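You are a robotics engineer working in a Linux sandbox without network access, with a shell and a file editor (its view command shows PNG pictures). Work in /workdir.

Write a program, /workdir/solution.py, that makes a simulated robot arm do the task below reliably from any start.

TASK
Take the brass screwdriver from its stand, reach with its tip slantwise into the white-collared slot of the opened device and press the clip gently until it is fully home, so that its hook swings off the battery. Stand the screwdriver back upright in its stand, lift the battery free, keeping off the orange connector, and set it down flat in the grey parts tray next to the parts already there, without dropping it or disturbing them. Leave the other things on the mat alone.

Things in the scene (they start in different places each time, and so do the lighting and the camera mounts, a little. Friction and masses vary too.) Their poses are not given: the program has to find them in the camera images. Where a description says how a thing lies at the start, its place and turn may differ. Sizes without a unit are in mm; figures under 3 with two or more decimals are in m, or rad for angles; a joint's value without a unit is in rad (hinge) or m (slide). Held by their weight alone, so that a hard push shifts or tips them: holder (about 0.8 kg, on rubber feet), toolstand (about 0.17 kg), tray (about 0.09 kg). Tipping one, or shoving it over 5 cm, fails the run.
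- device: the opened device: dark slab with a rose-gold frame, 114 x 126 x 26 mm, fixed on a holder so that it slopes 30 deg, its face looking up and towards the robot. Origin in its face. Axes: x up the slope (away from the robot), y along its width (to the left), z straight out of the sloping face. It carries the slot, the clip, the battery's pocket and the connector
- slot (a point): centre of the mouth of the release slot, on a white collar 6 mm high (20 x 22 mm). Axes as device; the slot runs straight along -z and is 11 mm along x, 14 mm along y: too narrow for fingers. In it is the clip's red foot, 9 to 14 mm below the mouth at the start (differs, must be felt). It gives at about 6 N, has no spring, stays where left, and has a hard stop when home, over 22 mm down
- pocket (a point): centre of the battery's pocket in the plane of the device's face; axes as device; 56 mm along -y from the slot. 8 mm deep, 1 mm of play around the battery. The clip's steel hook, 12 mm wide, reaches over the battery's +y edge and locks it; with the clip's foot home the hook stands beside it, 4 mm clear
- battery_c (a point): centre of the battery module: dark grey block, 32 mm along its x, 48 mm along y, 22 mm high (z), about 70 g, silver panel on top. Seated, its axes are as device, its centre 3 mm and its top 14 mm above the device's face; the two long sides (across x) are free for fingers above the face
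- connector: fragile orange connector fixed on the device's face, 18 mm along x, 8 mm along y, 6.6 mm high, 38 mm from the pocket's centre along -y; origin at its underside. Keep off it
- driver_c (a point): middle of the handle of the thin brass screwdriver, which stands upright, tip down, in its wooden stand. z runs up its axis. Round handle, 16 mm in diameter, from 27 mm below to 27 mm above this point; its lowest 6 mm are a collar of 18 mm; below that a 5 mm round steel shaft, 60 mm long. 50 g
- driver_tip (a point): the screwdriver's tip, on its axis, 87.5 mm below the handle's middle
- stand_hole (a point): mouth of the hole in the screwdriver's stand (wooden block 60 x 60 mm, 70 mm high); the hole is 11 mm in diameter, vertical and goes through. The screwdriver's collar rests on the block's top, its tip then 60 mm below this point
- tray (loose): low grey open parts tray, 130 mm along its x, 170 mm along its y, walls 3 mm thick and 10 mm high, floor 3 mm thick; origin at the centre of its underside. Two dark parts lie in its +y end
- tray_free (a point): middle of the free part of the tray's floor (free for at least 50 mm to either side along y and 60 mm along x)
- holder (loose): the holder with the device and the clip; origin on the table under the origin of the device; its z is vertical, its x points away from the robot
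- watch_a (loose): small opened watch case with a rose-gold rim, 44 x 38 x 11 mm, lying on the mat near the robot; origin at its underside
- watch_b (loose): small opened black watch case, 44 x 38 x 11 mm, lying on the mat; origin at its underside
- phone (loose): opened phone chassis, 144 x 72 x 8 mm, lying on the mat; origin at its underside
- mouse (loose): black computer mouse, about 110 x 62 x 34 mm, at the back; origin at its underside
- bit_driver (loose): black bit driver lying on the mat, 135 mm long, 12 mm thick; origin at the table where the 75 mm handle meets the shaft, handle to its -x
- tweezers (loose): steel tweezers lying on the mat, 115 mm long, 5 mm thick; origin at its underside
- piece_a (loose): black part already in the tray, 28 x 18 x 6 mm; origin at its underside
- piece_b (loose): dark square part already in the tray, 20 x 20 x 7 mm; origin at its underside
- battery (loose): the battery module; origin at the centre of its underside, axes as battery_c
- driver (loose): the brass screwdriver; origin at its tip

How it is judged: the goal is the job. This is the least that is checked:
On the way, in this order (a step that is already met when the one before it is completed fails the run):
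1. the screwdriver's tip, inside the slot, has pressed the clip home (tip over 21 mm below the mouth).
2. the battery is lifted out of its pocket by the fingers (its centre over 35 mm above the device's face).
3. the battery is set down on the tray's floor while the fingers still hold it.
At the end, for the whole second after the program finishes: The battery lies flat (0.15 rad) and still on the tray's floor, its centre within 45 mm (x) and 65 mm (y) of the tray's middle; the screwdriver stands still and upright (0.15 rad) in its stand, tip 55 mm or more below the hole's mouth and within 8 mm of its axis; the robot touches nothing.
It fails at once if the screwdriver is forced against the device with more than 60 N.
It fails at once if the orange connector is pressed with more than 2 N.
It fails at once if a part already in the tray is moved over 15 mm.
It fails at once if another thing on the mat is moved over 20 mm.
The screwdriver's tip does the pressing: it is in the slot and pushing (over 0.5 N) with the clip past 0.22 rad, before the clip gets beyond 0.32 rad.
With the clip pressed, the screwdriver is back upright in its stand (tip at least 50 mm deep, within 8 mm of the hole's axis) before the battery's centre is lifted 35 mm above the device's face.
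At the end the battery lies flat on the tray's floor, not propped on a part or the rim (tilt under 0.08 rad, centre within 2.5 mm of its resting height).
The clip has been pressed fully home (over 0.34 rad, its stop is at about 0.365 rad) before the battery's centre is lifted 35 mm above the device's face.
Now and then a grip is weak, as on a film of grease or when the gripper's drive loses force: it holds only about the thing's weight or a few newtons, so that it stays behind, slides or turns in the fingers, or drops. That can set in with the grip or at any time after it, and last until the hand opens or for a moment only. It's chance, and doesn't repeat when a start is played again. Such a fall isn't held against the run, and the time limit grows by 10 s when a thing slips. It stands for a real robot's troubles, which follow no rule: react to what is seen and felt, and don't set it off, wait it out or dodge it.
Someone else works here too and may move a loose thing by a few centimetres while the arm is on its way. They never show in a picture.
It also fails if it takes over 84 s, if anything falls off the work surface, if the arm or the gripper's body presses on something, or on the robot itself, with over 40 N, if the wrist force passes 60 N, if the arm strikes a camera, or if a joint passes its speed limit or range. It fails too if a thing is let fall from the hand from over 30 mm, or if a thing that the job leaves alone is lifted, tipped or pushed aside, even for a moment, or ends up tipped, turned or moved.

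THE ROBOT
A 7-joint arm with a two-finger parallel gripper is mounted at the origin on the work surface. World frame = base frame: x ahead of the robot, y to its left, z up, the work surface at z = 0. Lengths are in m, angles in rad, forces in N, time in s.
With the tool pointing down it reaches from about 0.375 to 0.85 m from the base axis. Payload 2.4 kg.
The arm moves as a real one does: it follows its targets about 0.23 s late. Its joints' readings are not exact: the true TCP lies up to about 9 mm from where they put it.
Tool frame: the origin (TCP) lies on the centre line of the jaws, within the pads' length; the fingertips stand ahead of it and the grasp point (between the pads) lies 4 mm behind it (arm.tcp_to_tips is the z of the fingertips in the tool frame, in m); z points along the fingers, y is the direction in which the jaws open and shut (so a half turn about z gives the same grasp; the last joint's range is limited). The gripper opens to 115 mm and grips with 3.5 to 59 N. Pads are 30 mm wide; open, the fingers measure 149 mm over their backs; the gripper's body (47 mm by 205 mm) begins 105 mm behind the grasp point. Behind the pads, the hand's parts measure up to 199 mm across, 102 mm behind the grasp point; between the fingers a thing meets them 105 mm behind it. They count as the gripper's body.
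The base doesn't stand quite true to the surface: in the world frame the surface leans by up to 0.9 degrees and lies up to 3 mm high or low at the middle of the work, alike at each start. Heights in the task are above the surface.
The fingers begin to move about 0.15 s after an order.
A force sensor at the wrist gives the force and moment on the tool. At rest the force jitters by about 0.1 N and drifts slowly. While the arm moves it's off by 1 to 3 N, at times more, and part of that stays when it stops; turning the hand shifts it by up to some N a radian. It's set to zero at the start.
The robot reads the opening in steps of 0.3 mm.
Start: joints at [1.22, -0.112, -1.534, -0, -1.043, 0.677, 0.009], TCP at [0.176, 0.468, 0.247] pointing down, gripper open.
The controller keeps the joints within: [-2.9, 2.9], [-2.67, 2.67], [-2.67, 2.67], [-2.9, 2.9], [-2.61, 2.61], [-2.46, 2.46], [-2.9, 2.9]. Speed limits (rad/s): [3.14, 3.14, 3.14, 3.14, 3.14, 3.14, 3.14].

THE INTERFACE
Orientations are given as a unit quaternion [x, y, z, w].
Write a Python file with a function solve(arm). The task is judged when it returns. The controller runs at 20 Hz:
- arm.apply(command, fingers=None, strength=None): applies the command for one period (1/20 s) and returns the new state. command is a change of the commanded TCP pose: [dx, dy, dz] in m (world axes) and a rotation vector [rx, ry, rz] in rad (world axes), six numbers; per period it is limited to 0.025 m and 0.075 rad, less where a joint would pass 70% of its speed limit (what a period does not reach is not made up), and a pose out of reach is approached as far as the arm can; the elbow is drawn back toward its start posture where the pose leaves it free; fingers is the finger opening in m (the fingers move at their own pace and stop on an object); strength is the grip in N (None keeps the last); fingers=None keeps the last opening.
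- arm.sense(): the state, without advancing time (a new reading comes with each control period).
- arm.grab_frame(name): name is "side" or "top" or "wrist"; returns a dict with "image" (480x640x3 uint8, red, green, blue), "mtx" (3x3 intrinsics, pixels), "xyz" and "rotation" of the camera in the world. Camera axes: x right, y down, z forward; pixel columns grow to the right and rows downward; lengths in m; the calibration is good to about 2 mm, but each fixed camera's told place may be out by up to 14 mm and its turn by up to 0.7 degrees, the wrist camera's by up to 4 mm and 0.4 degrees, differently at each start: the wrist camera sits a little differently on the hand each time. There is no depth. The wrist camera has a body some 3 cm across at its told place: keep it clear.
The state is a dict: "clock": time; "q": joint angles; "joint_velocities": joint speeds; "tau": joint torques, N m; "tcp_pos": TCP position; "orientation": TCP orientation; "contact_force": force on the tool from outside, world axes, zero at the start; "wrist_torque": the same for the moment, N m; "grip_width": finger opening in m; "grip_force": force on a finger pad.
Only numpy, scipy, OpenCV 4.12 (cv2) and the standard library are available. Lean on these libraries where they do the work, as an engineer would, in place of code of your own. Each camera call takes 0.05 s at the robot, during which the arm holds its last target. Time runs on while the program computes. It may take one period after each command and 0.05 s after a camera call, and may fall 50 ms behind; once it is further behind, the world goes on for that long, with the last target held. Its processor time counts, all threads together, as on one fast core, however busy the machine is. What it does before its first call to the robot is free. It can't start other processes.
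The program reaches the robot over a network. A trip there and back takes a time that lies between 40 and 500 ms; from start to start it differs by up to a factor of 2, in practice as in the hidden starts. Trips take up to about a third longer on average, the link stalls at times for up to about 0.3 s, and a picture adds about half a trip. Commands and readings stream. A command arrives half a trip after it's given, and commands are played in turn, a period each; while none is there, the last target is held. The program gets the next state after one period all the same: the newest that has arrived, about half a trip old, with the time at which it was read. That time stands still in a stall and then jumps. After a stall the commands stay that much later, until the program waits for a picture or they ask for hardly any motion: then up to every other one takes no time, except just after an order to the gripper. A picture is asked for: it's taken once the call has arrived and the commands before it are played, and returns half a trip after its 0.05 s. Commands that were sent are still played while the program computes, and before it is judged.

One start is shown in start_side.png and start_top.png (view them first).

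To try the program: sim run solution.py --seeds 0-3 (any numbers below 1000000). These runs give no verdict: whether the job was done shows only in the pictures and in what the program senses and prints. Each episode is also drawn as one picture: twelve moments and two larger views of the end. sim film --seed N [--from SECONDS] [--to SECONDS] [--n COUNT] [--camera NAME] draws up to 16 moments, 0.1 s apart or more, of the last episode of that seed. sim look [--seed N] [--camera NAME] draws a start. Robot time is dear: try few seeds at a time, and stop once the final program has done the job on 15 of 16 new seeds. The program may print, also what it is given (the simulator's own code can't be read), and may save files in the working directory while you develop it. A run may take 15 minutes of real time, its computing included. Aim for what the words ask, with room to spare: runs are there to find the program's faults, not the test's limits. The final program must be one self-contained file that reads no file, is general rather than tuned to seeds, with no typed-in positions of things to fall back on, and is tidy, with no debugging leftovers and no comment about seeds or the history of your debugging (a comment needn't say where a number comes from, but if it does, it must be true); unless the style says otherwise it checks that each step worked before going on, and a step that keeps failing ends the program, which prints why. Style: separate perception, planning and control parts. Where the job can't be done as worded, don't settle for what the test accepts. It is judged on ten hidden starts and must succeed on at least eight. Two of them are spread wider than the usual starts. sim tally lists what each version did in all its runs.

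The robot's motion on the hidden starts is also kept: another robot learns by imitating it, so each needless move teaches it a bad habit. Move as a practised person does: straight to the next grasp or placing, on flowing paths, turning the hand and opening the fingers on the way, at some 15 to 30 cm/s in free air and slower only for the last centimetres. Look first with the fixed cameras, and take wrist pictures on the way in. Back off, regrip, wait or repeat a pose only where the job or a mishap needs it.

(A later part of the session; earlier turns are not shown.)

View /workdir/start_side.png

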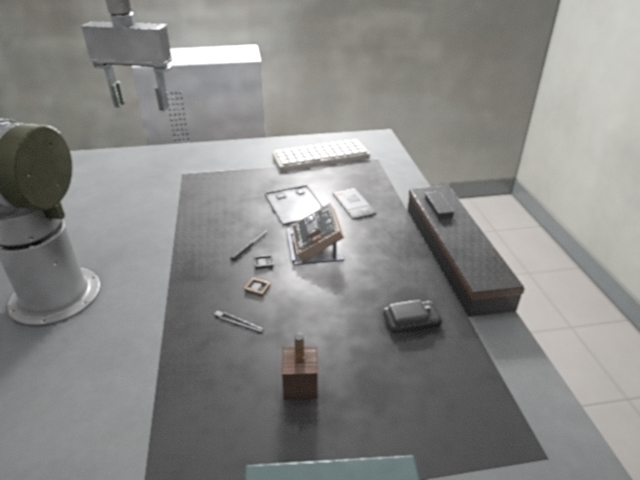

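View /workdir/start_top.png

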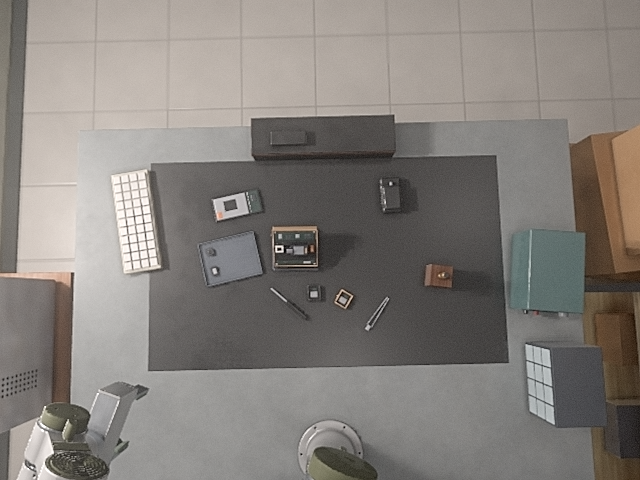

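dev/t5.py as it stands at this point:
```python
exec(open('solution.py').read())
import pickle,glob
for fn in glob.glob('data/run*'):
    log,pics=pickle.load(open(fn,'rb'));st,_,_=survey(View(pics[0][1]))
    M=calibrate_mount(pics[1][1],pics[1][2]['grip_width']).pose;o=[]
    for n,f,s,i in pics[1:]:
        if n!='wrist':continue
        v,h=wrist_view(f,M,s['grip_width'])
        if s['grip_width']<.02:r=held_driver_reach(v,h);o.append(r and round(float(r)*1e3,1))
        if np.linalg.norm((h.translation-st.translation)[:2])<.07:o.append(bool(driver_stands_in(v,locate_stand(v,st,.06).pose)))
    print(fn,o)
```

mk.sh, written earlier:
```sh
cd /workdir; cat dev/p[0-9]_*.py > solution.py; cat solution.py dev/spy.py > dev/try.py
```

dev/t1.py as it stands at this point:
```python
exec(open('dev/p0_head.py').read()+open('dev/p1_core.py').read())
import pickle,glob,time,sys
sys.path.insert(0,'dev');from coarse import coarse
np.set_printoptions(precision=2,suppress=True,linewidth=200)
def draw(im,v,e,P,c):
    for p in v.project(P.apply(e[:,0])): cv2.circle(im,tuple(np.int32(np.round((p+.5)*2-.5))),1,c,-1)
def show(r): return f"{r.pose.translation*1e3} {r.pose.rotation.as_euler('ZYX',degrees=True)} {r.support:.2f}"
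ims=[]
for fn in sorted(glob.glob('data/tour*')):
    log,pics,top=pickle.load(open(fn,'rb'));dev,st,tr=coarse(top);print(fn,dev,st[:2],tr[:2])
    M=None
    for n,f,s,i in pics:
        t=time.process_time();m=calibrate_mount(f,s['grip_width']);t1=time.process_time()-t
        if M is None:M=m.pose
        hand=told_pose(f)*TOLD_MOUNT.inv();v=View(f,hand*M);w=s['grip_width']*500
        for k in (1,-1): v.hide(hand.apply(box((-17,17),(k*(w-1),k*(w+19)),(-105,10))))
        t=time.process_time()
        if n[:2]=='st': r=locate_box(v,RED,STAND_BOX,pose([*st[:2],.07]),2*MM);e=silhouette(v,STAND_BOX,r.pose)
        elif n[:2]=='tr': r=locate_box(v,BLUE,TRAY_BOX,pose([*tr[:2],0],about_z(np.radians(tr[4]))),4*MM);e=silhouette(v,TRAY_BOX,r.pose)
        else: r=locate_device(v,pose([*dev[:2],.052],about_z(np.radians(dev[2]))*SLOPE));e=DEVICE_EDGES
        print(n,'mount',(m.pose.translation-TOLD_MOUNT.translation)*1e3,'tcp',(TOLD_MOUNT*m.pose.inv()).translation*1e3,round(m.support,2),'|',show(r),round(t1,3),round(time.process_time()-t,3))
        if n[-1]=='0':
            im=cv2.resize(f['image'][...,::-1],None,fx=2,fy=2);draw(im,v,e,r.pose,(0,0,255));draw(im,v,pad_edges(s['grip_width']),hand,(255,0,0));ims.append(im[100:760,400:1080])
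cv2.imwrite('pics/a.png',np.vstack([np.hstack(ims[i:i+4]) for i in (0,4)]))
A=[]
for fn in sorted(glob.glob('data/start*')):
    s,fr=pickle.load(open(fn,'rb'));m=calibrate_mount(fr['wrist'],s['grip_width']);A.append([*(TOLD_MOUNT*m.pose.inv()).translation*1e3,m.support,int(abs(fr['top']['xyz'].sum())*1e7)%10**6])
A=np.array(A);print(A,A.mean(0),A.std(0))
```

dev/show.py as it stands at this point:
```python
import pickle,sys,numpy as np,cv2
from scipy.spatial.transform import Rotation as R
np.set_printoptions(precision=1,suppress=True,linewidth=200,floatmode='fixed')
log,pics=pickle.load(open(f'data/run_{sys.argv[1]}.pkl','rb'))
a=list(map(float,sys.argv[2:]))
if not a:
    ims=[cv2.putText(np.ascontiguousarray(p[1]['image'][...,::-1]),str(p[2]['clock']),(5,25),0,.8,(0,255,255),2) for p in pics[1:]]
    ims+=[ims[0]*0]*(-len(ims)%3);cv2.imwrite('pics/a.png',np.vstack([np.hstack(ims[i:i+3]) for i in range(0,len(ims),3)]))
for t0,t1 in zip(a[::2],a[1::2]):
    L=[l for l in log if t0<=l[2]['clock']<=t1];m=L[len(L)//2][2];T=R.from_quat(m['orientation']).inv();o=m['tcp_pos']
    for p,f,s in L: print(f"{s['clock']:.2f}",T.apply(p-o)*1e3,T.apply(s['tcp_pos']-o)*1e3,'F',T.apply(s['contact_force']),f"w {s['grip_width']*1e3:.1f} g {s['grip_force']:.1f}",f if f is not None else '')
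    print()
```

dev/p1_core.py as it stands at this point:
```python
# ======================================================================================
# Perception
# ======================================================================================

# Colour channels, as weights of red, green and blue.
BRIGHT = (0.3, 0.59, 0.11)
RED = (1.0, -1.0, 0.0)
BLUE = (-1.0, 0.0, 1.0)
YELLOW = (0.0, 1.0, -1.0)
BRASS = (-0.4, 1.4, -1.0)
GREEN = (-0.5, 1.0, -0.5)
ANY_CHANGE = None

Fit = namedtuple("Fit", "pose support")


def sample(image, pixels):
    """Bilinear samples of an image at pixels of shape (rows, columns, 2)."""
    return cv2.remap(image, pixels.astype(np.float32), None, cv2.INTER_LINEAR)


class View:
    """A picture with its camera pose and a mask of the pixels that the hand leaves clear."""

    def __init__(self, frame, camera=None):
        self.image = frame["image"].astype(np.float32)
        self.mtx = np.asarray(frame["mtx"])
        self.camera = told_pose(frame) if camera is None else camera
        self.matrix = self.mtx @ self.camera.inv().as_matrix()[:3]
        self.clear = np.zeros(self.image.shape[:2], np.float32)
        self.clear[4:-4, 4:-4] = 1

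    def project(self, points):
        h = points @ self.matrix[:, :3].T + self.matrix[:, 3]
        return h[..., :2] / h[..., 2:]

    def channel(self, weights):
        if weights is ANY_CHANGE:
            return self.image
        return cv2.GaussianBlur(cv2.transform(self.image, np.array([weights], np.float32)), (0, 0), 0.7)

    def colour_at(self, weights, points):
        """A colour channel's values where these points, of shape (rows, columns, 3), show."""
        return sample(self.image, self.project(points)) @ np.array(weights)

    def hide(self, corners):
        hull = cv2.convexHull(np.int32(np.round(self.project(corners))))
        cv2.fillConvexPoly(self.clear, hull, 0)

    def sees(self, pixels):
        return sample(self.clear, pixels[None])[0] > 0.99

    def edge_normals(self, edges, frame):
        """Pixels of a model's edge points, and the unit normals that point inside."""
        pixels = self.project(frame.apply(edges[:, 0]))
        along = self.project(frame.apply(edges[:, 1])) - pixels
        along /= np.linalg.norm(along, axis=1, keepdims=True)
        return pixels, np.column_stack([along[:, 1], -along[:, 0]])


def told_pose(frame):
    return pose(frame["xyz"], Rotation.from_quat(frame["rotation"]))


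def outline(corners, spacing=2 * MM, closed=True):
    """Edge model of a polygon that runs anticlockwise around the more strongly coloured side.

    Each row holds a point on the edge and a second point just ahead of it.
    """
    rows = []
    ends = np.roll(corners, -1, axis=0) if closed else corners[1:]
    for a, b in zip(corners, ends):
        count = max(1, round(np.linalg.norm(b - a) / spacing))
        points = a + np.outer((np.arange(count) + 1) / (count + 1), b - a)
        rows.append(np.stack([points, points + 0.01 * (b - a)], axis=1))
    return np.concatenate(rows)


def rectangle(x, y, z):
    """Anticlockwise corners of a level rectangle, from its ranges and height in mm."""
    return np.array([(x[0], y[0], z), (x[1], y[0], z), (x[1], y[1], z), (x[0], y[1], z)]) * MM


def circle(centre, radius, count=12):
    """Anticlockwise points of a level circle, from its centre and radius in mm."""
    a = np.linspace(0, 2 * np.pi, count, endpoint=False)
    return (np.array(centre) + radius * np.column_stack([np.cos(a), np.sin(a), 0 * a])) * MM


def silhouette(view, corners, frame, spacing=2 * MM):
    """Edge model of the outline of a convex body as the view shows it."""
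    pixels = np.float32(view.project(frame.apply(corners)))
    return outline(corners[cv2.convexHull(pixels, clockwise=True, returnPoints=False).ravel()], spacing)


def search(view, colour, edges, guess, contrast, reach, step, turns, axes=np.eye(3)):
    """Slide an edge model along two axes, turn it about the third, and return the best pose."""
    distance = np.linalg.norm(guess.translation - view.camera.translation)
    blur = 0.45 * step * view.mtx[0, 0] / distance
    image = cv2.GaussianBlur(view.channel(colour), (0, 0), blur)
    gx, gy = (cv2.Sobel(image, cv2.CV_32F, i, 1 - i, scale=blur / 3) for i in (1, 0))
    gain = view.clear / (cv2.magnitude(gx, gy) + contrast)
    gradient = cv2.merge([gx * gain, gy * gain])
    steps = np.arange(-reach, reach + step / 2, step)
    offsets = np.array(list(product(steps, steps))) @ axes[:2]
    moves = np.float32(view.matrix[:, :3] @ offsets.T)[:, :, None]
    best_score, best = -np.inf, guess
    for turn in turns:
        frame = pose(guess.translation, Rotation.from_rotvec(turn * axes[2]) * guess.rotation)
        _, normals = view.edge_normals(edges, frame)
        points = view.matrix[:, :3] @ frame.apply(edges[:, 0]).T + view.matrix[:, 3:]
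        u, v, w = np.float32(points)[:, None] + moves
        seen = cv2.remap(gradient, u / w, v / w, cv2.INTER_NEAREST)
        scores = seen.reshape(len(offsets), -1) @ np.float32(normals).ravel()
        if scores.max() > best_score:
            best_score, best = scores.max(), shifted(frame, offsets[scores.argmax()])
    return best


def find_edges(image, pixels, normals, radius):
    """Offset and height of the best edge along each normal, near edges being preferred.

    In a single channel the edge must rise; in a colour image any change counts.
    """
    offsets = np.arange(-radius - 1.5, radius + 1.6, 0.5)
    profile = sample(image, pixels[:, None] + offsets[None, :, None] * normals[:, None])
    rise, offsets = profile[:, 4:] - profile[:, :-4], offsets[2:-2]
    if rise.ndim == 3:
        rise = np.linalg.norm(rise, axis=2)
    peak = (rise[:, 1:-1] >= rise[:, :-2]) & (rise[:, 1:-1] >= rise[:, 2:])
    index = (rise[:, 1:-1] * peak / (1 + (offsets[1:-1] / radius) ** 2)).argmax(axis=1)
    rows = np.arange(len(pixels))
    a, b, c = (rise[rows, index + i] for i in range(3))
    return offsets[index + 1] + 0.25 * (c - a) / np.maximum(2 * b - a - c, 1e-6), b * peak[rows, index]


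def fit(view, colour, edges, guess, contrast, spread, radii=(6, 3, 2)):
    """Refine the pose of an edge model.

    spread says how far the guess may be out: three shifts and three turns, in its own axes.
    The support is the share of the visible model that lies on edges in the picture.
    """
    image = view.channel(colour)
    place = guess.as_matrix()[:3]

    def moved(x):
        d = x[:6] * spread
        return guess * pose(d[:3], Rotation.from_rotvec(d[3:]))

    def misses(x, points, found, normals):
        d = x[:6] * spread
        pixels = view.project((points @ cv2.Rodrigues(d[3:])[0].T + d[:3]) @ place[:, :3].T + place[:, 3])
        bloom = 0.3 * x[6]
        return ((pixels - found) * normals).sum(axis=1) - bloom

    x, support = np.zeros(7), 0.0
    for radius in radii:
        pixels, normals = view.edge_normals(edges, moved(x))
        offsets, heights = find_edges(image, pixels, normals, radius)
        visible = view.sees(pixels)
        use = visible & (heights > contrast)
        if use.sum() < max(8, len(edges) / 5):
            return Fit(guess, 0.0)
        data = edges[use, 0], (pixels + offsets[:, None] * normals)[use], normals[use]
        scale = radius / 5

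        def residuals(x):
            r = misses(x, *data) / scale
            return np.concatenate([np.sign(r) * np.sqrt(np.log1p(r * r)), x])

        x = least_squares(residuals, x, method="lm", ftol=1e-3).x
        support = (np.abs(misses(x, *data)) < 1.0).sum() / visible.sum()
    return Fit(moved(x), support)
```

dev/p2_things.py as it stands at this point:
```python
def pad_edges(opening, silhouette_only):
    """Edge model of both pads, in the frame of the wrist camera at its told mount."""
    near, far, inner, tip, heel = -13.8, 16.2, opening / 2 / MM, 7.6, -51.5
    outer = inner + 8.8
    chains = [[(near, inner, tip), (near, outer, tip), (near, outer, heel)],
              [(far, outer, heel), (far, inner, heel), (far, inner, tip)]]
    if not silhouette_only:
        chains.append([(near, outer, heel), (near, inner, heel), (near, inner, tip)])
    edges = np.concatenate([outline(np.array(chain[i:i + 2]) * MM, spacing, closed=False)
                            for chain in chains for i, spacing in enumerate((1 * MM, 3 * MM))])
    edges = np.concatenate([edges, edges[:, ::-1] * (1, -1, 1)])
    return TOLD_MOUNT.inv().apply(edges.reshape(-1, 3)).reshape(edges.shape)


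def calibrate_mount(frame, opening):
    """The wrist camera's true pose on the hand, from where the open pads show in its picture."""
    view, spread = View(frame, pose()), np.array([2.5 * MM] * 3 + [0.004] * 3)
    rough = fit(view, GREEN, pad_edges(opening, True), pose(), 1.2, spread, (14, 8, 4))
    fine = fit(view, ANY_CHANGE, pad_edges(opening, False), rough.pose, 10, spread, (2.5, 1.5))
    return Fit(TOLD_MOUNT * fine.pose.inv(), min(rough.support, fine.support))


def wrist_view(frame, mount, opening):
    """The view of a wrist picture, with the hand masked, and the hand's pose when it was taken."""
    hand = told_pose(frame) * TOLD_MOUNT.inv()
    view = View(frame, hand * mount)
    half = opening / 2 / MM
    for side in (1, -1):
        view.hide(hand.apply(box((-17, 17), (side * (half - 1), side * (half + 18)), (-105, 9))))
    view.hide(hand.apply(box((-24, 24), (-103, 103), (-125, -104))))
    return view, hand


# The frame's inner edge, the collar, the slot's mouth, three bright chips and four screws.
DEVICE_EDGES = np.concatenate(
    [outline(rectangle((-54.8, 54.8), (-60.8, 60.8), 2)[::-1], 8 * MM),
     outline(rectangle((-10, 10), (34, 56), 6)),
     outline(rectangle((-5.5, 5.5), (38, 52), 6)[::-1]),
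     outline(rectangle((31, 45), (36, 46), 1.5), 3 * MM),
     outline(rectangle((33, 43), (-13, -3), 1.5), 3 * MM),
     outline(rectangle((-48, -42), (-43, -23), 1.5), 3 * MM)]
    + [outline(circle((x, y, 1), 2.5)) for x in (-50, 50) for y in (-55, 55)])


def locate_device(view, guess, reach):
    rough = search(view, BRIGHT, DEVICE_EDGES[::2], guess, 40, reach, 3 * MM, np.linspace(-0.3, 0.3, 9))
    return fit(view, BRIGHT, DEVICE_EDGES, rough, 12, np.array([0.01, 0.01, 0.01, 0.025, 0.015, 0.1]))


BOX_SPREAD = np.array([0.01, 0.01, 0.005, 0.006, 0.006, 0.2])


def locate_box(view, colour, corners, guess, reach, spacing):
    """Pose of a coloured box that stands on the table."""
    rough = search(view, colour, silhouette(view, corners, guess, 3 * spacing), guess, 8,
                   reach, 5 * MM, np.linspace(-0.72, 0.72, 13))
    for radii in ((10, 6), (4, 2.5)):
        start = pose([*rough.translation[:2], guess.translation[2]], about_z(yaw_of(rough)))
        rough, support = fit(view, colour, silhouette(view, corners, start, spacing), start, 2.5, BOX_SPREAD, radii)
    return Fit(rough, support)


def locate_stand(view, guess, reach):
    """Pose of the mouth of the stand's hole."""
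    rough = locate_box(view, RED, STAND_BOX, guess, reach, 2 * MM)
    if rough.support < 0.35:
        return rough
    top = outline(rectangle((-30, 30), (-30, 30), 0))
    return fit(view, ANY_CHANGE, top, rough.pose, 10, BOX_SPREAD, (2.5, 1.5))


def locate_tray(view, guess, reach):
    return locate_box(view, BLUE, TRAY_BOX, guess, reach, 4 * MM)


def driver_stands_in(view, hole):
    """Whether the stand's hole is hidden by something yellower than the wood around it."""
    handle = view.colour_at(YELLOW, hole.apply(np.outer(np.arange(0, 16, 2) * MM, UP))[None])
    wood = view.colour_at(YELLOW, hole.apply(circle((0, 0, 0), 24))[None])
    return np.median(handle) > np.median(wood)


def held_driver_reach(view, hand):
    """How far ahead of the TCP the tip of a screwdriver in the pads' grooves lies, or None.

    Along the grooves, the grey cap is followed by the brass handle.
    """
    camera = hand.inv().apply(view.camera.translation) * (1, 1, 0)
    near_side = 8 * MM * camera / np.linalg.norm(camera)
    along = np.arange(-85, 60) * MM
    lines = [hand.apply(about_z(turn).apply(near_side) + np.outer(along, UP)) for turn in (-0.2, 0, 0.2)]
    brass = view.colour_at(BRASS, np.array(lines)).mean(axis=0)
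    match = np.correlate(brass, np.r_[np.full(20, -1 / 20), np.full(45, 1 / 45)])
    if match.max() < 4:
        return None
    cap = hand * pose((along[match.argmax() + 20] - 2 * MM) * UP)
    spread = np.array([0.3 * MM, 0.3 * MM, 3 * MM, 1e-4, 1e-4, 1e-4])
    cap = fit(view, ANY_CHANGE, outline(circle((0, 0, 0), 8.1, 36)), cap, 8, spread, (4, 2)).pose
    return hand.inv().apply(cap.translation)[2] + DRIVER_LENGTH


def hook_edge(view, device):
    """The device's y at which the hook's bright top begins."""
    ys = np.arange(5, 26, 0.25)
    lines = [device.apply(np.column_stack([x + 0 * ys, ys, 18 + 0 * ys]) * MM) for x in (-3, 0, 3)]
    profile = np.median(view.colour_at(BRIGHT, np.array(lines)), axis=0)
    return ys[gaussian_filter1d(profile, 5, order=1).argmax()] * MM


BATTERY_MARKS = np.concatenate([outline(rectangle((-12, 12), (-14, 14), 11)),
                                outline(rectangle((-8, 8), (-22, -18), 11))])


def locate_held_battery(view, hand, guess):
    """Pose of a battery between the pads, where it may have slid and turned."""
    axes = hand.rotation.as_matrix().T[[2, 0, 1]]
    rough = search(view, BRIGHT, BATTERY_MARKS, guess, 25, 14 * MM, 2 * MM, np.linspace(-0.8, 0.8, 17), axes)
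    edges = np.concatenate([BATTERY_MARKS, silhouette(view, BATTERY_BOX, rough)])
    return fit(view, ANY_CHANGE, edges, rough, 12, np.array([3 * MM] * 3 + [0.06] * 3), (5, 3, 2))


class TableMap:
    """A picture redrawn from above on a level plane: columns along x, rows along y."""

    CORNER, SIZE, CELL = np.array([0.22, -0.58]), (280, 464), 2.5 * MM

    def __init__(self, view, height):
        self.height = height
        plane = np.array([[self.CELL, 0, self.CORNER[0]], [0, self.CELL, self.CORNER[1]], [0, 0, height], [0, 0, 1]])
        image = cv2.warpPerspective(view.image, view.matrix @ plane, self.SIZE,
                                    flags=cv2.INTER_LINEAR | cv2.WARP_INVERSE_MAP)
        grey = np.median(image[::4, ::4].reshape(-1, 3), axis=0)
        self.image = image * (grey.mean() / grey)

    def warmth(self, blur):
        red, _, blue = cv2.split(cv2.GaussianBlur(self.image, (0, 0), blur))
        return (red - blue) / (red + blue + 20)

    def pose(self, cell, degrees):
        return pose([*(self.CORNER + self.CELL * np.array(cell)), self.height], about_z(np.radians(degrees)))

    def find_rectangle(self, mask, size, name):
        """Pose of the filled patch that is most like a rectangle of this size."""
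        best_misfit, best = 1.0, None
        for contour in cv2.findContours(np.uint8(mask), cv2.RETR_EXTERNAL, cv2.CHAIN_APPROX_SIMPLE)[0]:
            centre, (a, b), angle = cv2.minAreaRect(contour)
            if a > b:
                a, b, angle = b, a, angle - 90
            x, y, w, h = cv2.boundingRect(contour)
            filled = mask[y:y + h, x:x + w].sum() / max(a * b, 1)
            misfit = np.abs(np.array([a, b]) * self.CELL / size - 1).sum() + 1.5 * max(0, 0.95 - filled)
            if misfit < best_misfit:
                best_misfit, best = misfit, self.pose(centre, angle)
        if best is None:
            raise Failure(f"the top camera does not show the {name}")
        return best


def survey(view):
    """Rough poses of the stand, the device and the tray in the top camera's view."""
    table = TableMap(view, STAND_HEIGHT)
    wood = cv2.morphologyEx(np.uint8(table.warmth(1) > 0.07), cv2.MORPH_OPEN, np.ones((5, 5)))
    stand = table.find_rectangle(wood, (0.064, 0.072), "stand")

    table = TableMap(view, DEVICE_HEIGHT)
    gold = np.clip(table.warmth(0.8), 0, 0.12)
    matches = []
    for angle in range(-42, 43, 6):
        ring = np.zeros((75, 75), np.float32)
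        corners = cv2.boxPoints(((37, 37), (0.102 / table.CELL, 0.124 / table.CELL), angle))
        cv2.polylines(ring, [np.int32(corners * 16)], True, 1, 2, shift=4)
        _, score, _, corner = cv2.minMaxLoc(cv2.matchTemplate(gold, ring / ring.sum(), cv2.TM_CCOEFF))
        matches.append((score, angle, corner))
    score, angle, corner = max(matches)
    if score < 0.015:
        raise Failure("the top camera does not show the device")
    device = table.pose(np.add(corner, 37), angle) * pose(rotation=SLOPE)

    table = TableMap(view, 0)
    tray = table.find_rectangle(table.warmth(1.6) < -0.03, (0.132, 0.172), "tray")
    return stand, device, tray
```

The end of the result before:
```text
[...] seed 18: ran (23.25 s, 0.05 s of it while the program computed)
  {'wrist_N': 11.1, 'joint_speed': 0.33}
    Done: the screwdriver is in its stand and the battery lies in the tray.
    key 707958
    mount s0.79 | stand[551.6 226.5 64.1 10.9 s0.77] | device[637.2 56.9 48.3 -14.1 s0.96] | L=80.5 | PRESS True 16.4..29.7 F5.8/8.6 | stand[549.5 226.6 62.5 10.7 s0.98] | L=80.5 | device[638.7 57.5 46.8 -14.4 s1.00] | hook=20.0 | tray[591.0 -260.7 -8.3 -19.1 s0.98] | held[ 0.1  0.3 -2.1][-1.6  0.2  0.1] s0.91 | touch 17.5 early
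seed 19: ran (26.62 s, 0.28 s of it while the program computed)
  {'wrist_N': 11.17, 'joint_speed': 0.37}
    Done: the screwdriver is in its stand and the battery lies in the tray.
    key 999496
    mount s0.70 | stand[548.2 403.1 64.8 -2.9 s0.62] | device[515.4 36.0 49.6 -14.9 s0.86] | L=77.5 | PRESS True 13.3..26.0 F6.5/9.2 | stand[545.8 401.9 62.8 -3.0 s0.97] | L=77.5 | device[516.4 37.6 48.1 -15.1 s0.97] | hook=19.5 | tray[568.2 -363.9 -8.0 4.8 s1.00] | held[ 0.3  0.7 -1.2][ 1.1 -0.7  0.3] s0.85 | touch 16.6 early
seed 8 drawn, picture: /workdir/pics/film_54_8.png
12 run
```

```bash
cd /workdir; cat > dev/t6.py <<'E'
exec(open('solution.py').read())
import pickle,glob,sys
ims=[]
for fn in sorted(glob.glob('data/run*')):
    log,pics=pickle.load(open(fn,'rb'));st,_,_=survey(View(pics[0][1]))
    M=calibrate_mount(pics[1][1],pics[1][2]['grip_width']).pose;o=[]
    for n,f,s,i in pics[1:]:
        if n!='wrist':continue
        v,h=wrist_view(f,M,s['grip_width'])
        if np.linalg.norm((h.translation-st.translation)[:2])<.07:
            r=locate_stand(v,st,.06);o.append(f'{(r.pose.translation*1e3).round(1)} {r.support:.2f}')
            if r.support>.5: st=r.pose
            c=np.int32(v.project(r.pose.translation))-[65,75];cr=f['image'][c[1]:c[1]+140,c[0]:c[0]+130]
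            im=cv2.resize(cr[...,::-1],None,fx=3.5,fy=3.5,interpolation=cv2.INTER_CUBIC)
            for p in v.project(r.pose.apply(np.r_[outline(rectangle((-30,30),(-30,30),0),4*MM)[:,0],circle((0,0,0),5.5)])): cv2.circle(im,tuple(np.int32((p-c+.5)*3.5)),1,(0,255,0),-1)
            ims.append((r.support,len(ims),cv2.putText(im,fn[9:-4]+f' {r.support:.2f}',(5,20),0,.7,(0,255,255),2)))
    print(fn,*o)
ims=[i[2] for i in sorted(ims)[:12]];cv2.imwrite('pics/a.png',np.vstack([np.hstack(ims[i:i+4]) for i in (0,4,8)]))
E
python3 dev/t6.py >/dev/null; python3 dev/show.py 932073 7.9 10.6 | awk 'NR%3==0'
```

View /workdir/pics/a.png

```text
8.04 [  0.1  -0.1 -15.4] [  0.0   0.4 -23.0] F [ 0.0  0.6 -0.1] w 15.1 g 44.9 
8.17 [  0.1  -0.1 -10.2] [ -0.3  -0.2 -22.5] F [-0.2 -0.0 -0.8] w 15.1 g 44.9 
8.34 [ 0.1 -0.1 -6.9] [ -0.5  -1.0 -19.1] F [ 0.1  0.9 -0.0] w 15.1 g 44.9 
8.48 [ 0.1 -0.1 -4.5] [ -0.9  -1.7 -15.1] F [ 0.5 -0.2 -0.0] w 15.1 g 44.9 
8.63 [ 0.1 -0.1 -2.1] [ -1.2  -2.1 -10.9] F [-0.8  0.0 -0.4] w 15.1 g 44.9 
8.78 [ 0.1 -0.1  0.2] [-0.3 -0.6 -6.9] F [0.4 0.3 0.2] w 15.1 g 44.9 
8.94 [ 0.1 -0.1  2.6] [-0.2 -0.3 -4.0] F [ 0.1  0.6 -0.1] w 15.1 g 44.9 
9.09 [ 0.1 -0.1  5.0] [-0.0 -0.1 -1.4] F [-0.5 -0.1  0.0] w 15.1 g 44.9 
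9.18 [ 0.1 -0.1  6.9] [0.0 0.0 0.0] F [-0.2 -0.1 -0.2] w 15.1 g 44.9 
9.18 [ 0.1 -0.1  7.7] [0.0 0.0 0.0] F [-0.2 -0.1 -0.2] w 15.1 g 44.9 
9.54 [ 0.1 -0.1  8.6] [-0.6 -0.2  5.1] F [-0.6  0.9 -6.0] w 15.1 g 44.9 
9.68 [ 0.1 -0.1  9.5] [-0.5 -0.2  6.0] F [-0.6  1.7 -5.8] w 15.1 g 44.9 
9.84 [ 0.1 -0.1 10.4] [-0.5 -0.1  7.2] F [-1.0  1.3 -6.0] w 15.1 g 44.9 
9.99 [ 0.1 -0.1 11.3] [-0.4 -0.1  8.1] F [-1.4  0.8 -6.1] w 15.1 g 44.9 
10.14 [ 0.1 -0.1 12.2] [-0.3 -0.1  9.1] F [-1.2  1.1 -6.6] w 15.1 g 44.9 
10.30 [ 0.1 -0.1 13.1] [-0.3 -0.1 10.0] F [-1.7  1.1 -6.4] w 15.1 g 44.9 
10.44 [ 0.1 -0.1 14.0] [-0.2 -0.0 10.9] F [-1.8  1.1 -6.0] w 15.1 g 44.9 
10.59 [ 0.1 -0.1 14.9] [-0.2 -0.0 11.8] F [-2.0  0.8 -6.0] w 15.1 g 44.9
```

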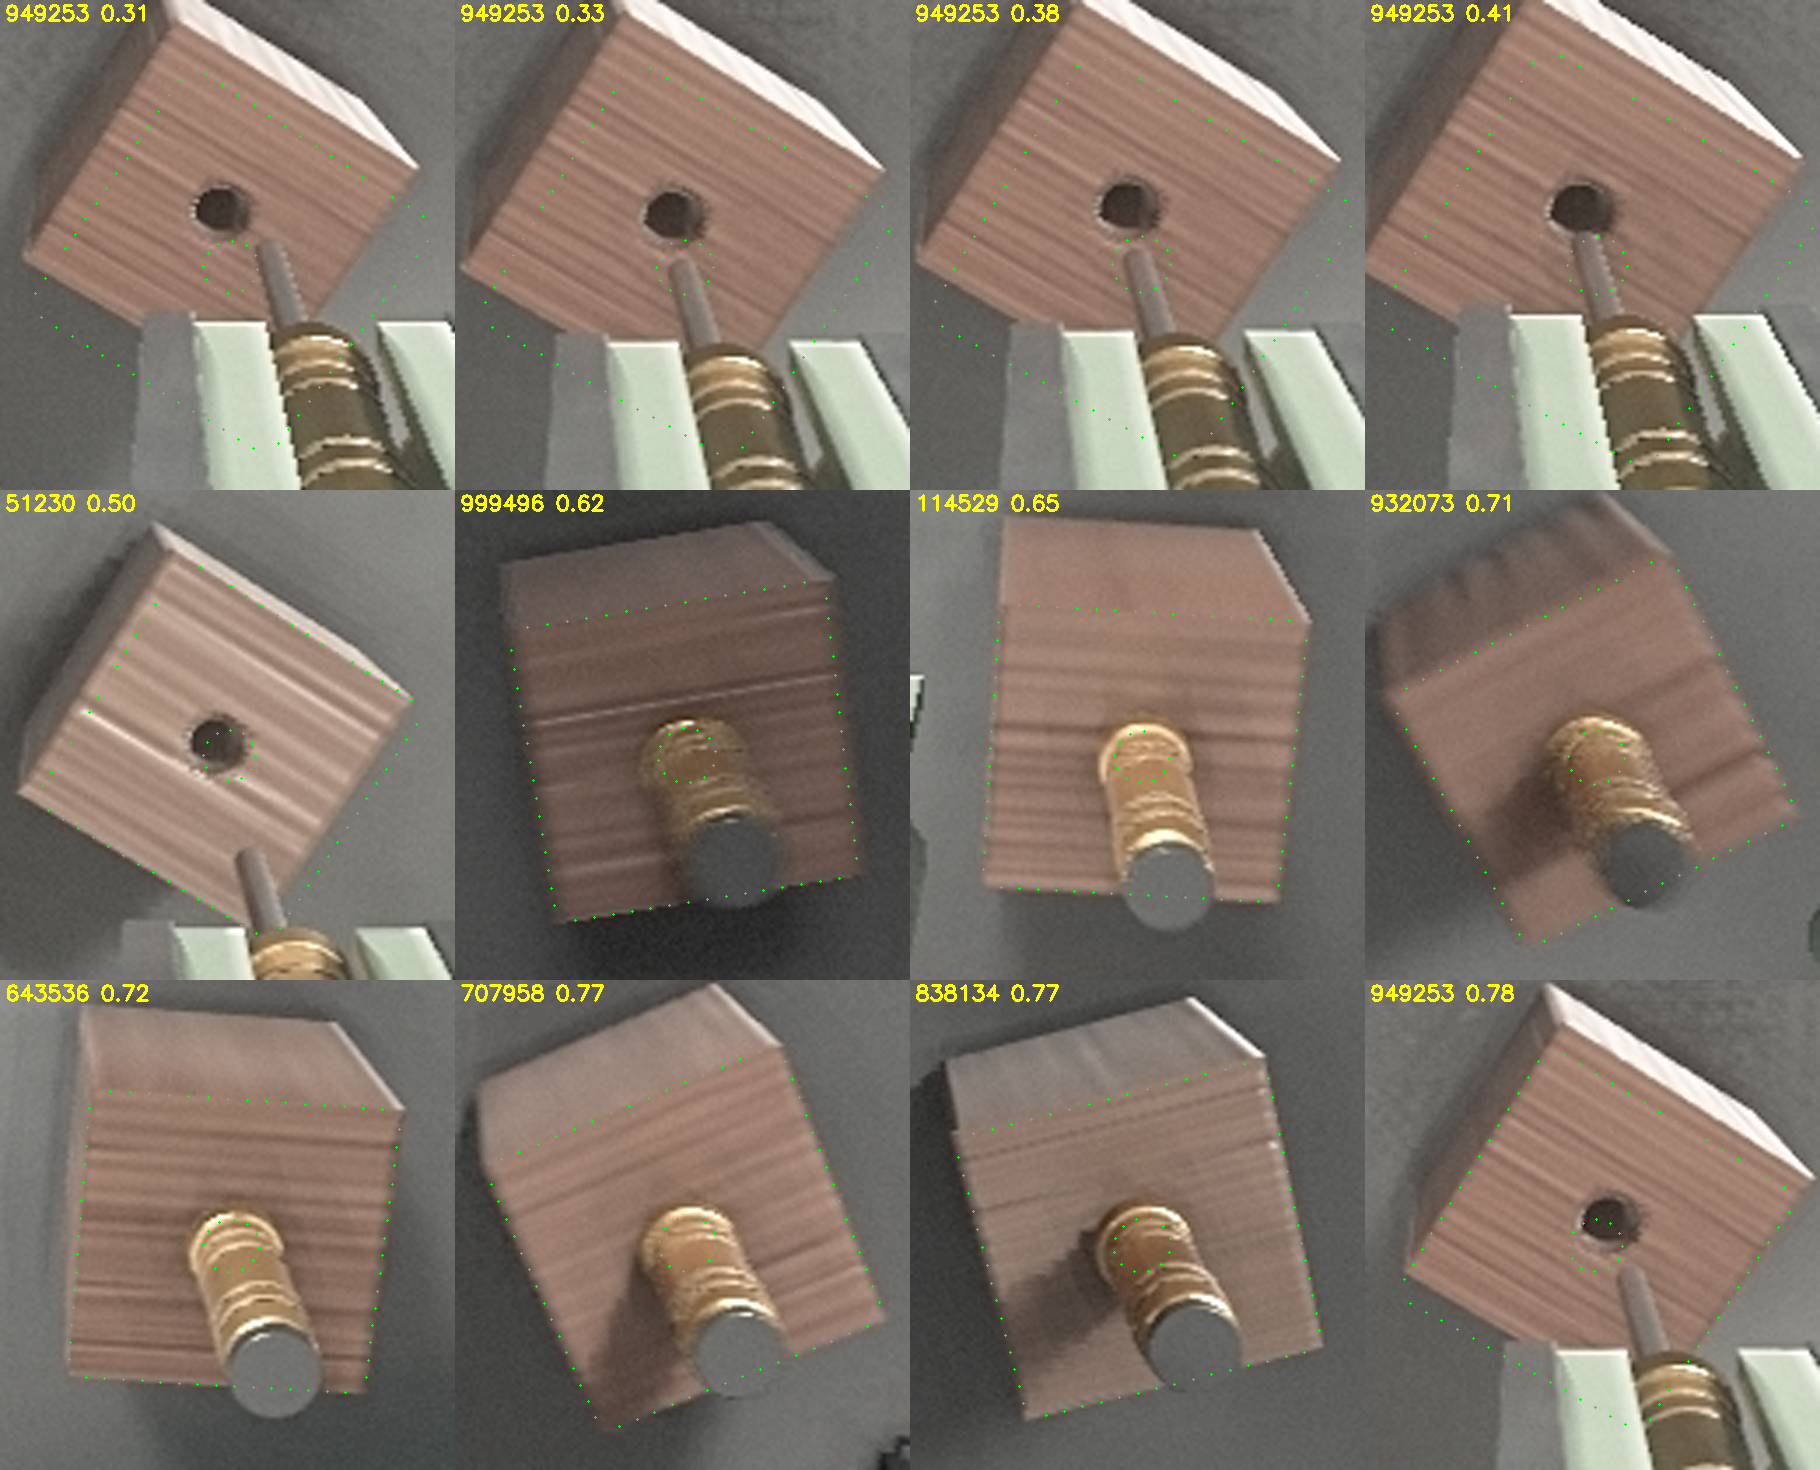

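```bash
cd /workdir; python3 - <<'E'
s=open('dev/p1_core.py').read()
a=s.index("def search(");b=s.index("def find_edges")
s=s[:a]+'''def edge_field(view, colour, blur, contrast):
    """Edge directions as complex numbers whose size nears 1 well above the contrast.

    Where any change counts, the numbers are squared, which makes opposite directions equal.
    """
    image = cv2.GaussianBlur(view.channel(colour), (0, 0), blur)
    gx, gy = (cv2.Sobel(image, cv2.CV_32F, i, 1 - i, scale=blur / 3) for i in (1, 0))
    if colour is ANY_CHANGE:
        xx, yy, xy = (cv2.transform(a * b, np.full((1, 3), 1 / 3)) for a, b in ((gx, gx), (gy, gy), (gx, gy)))
        gx, gy, contrast = xx - yy, 2 * xy, contrast ** 2
    gain = view.clear / (cv2.magnitude(gx, gy) + contrast)
    return cv2.merge([gx * gain, gy * gain])


def search(view, colour, edges, guess, contrast, reach, step, turns, axes=np.eye(3)):
    """Slide an edge model along two axes, turn it about the third, and return the best pose."""
    distance = np.linalg.norm(guess.translation - view.camera.translation)
    field = edge_field(view, colour, 0.45 * step * view.mtx[0, 0] / distance, contrast)
    steps = np.arange(-reach, reach + step / 2, step)
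    offsets = np.array(list(product(steps, steps))) @ axes[:2]
    moves = np.float32(view.matrix[:, :3] @ offsets.T)[:, :, None]
    best_score, best = -np.inf, guess
    for turn in turns:
        frame = pose(guess.translation, Rotation.from_rotvec(turn * axes[2]) * guess.rotation)
        normals = view.edge_normals(edges, frame)[1] @ (1, 1j)
        wanted = np.complex64(normals ** 2 if colour is ANY_CHANGE else normals).view(np.float32)
        points = view.matrix[:, :3] @ frame.apply(edges[:, 0]).T + view.matrix[:, 3:]
        u, v, w = np.float32(points)[:, None] + moves
        scores = cv2.remap(field, u / w, v / w, cv2.INTER_NEAREST).reshape(len(offsets), -1) @ wanted
        if scores.max() > best_score:
            best_score, best = scores.max(), shifted(frame, offsets[scores.argmax()])
    return best


'''+s[b:]
open('dev/p1_core.py','w').write(s)
s=open('dev/p2_things.py').read()
a=s.index("def locate_stand");b=s.index("def locate_tray")
s=s[:a]+'''STAND_TOP = outline(rectangle((-30, 30), (-30, 30), 0))
STAND_HOLE = outline(circle((0, 0, 0), 5.5, 36))
STANDING_CAP = outline(circle((0, 0, 54), 8, 36))


def locate_stand(view, guess, reach):
    """Pose of the mouth of the stand's hole.

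    Glare can take the colour out of the stand's sides, so its sharp edges have the last word.
    """
    rough = locate_box(view, RED, STAND_BOX, guess, reach, 2 * MM).pose
    rough = pose([*rough.translation[:2], guess.translation[2]], about_z(yaw_of(rough)))
    edges = np.concatenate([STAND_TOP, STAND_HOLE, STANDING_CAP, silhouette(view, STAND_BOX, rough, 6 * MM)])
    near = search(view, ANY_CHANGE, edges, rough, 18, 20 * MM, 1 * MM, (-0.04, 0, 0.04))
    wood = view.colour_at(RED, near.apply(circle((0, 0, 0), 22))[None])
    if np.median(wood) < np.median(view.image[::16, ::16] @ RED) + 5:
        return Fit(near, 0.0)
    edges = STAND_TOP if driver_stands_in(view, near) else np.concatenate([STAND_TOP, STAND_HOLE])
    return fit(view, ANY_CHANGE, edges, near, 10, BOX_SPREAD, (3, 2, 1.5))


'''+s[b:]
s=s.replace("""    cap = fit(view, ANY_CHANGE""","""    cap = fit(View(view.frame, view.camera), ANY_CHANGE""")
open('dev/p2_things.py','w').write(s)
s=open('dev/p1_core.py').read()
s=s.replace("""        self.image = frame["image"].astype""","""        self.frame = frame\n        self.image = frame["image"].astype""")
open('dev/p1_core.py','w').write(s)
E
sh dev/mk.sh; python3 dev/t6.py; python3 dev/t5.py
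```

View /workdir/pics/a.png

```text
data/run_114529.pkl [ 446.5 -345.8   65.2] 0.68 [ 442.5 -342.9   64.3] 0.81
data/run_142537.pkl [549.  276.4  65.7] 0.91 [547.8 273.4  59. ] 0.91
data/run_16754.pkl [614.9 198.2  68.4] 0.91 [614.9 195.7  61.1] 0.84
data/run_328111.pkl [590.5 313.3  69.6] 0.78 [590.  309.5  60.5] 0.90
data/run_51230.pkl [525.  294.7  65.8] 0.94 [523.5 292.5  60.2] 0.89
data/run_539370.pkl [520.  347.4  65.5] 0.97 [516.9 344.2  59.3] 0.92
data/run_560246.pkl [427.1 279.   64.5] 0.88 [426.5 277.2  58.4] 0.82
data/run_58852.pkl [ 401.5 -327.8   66.4] 0.82 [ 399.6 -327.3   62.1] 0.85
data/run_62986.pkl [ 585.5 -259.4   64.8] 0.93 [ 581.7 -259.3   58.2] 0.92 [ 582.2 -258.3   62.2] 0.95 [ 578.2 -256.5   62.4] 0.89
data/run_643536.pkl [ 486.1 -402.8   68.3] 0.68 [ 482.7 -401.2   67.8] 0.84
data/run_656809.pkl [423.5 276.5  63.9] 0.92
data/run_68459.pkl [502.8 213.2  69. ] 0.80 [500.9 210.3  60.6] 0.88
data/run_707958.pkl [551.6 226.8  64.7] 0.78 [549.5 226.3  61.4] 0.92
data/run_753500.pkl [460.1 358.9  66.8] 0.87 [458.2 358.8  63.6] 0.94
data/run_787427.pkl [ 517.5 -318.6   63. ] 0.86 [ 513.5 -315.9   65. ] 0.84
data/run_838134.pkl [555.5 336.2  63.2] 0.77 [553.5 335.5  62.2] 0.89
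data/run_862526.pkl [ 580.5 -222.1   64.5] 0.88 [ 577.1 -222.8   57.9] 0.90
data/run_932073.pkl [462.5 238.8  64.2] 0.70 [459.5 239.   55. ] 0.80
data/run_949253.pkl [ 520.  -240.2   64.3] 0.92 [ 517.6 -239.6   60.6] 0.89 [ 517.9 -239.5   59.9] 0.85 [ 515.5 -241.9   62.9] 0.80 [ 515.5 -242.4   60.4] 0.87 [ 515.4 -242.2   61.2] 0.83
data/run_999496.pkl [548.9 404.   67.6] 0.60 [545.8 401.4  61.1] 0.94
data/run_999496.pkl [True, 77.4, 79.1, False]
data/run_707958.pkl [True, 81.0, 81.4, False]
data/run_328111.pkl [True, 80.9, 81.8, False]
data/run_838134.pkl [True, 81.9, 79.5, False]
data/run_787427.pkl [True, 77.2, 77.7, False]
data/run_656809.pkl [True]
data/run_539370.pkl [True, 80.9, 80.9, False]
data/run_16754.pkl [True, 80.0, 79.9, False]
data/run_62986.pkl [True, 78.0, 78.1, 78.2, False, True, 76.7, 77.5, False]
data/run_932073.pkl [True, 84.5, 83.8, False]
data/run_753500.pkl [True, 79.9, 80.4, False]
data/run_949253.pkl [True, 78.6, 79.0, False, 79.0, False, 78.3, False, 79.1, False, 79.1, False]
data/run_58852.pkl [True, 78.2, 78.3, False]
data/run_114529.pkl [True, 80.1, 80.3, False]
data/run_560246.pkl [True, 79.4, 78.7, False]
data/run_51230.pkl [True, 80.2, 80.1, False]
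data/run_862526.pkl [True, 79.3, 79.4, False]
data/run_142537.pkl [True, 81.1, 84.3, False]
data/run_643536.pkl [True, 79.4, 78.2, False]
data/run_68459.pkl [True, 83.5, 83.7, False]
```

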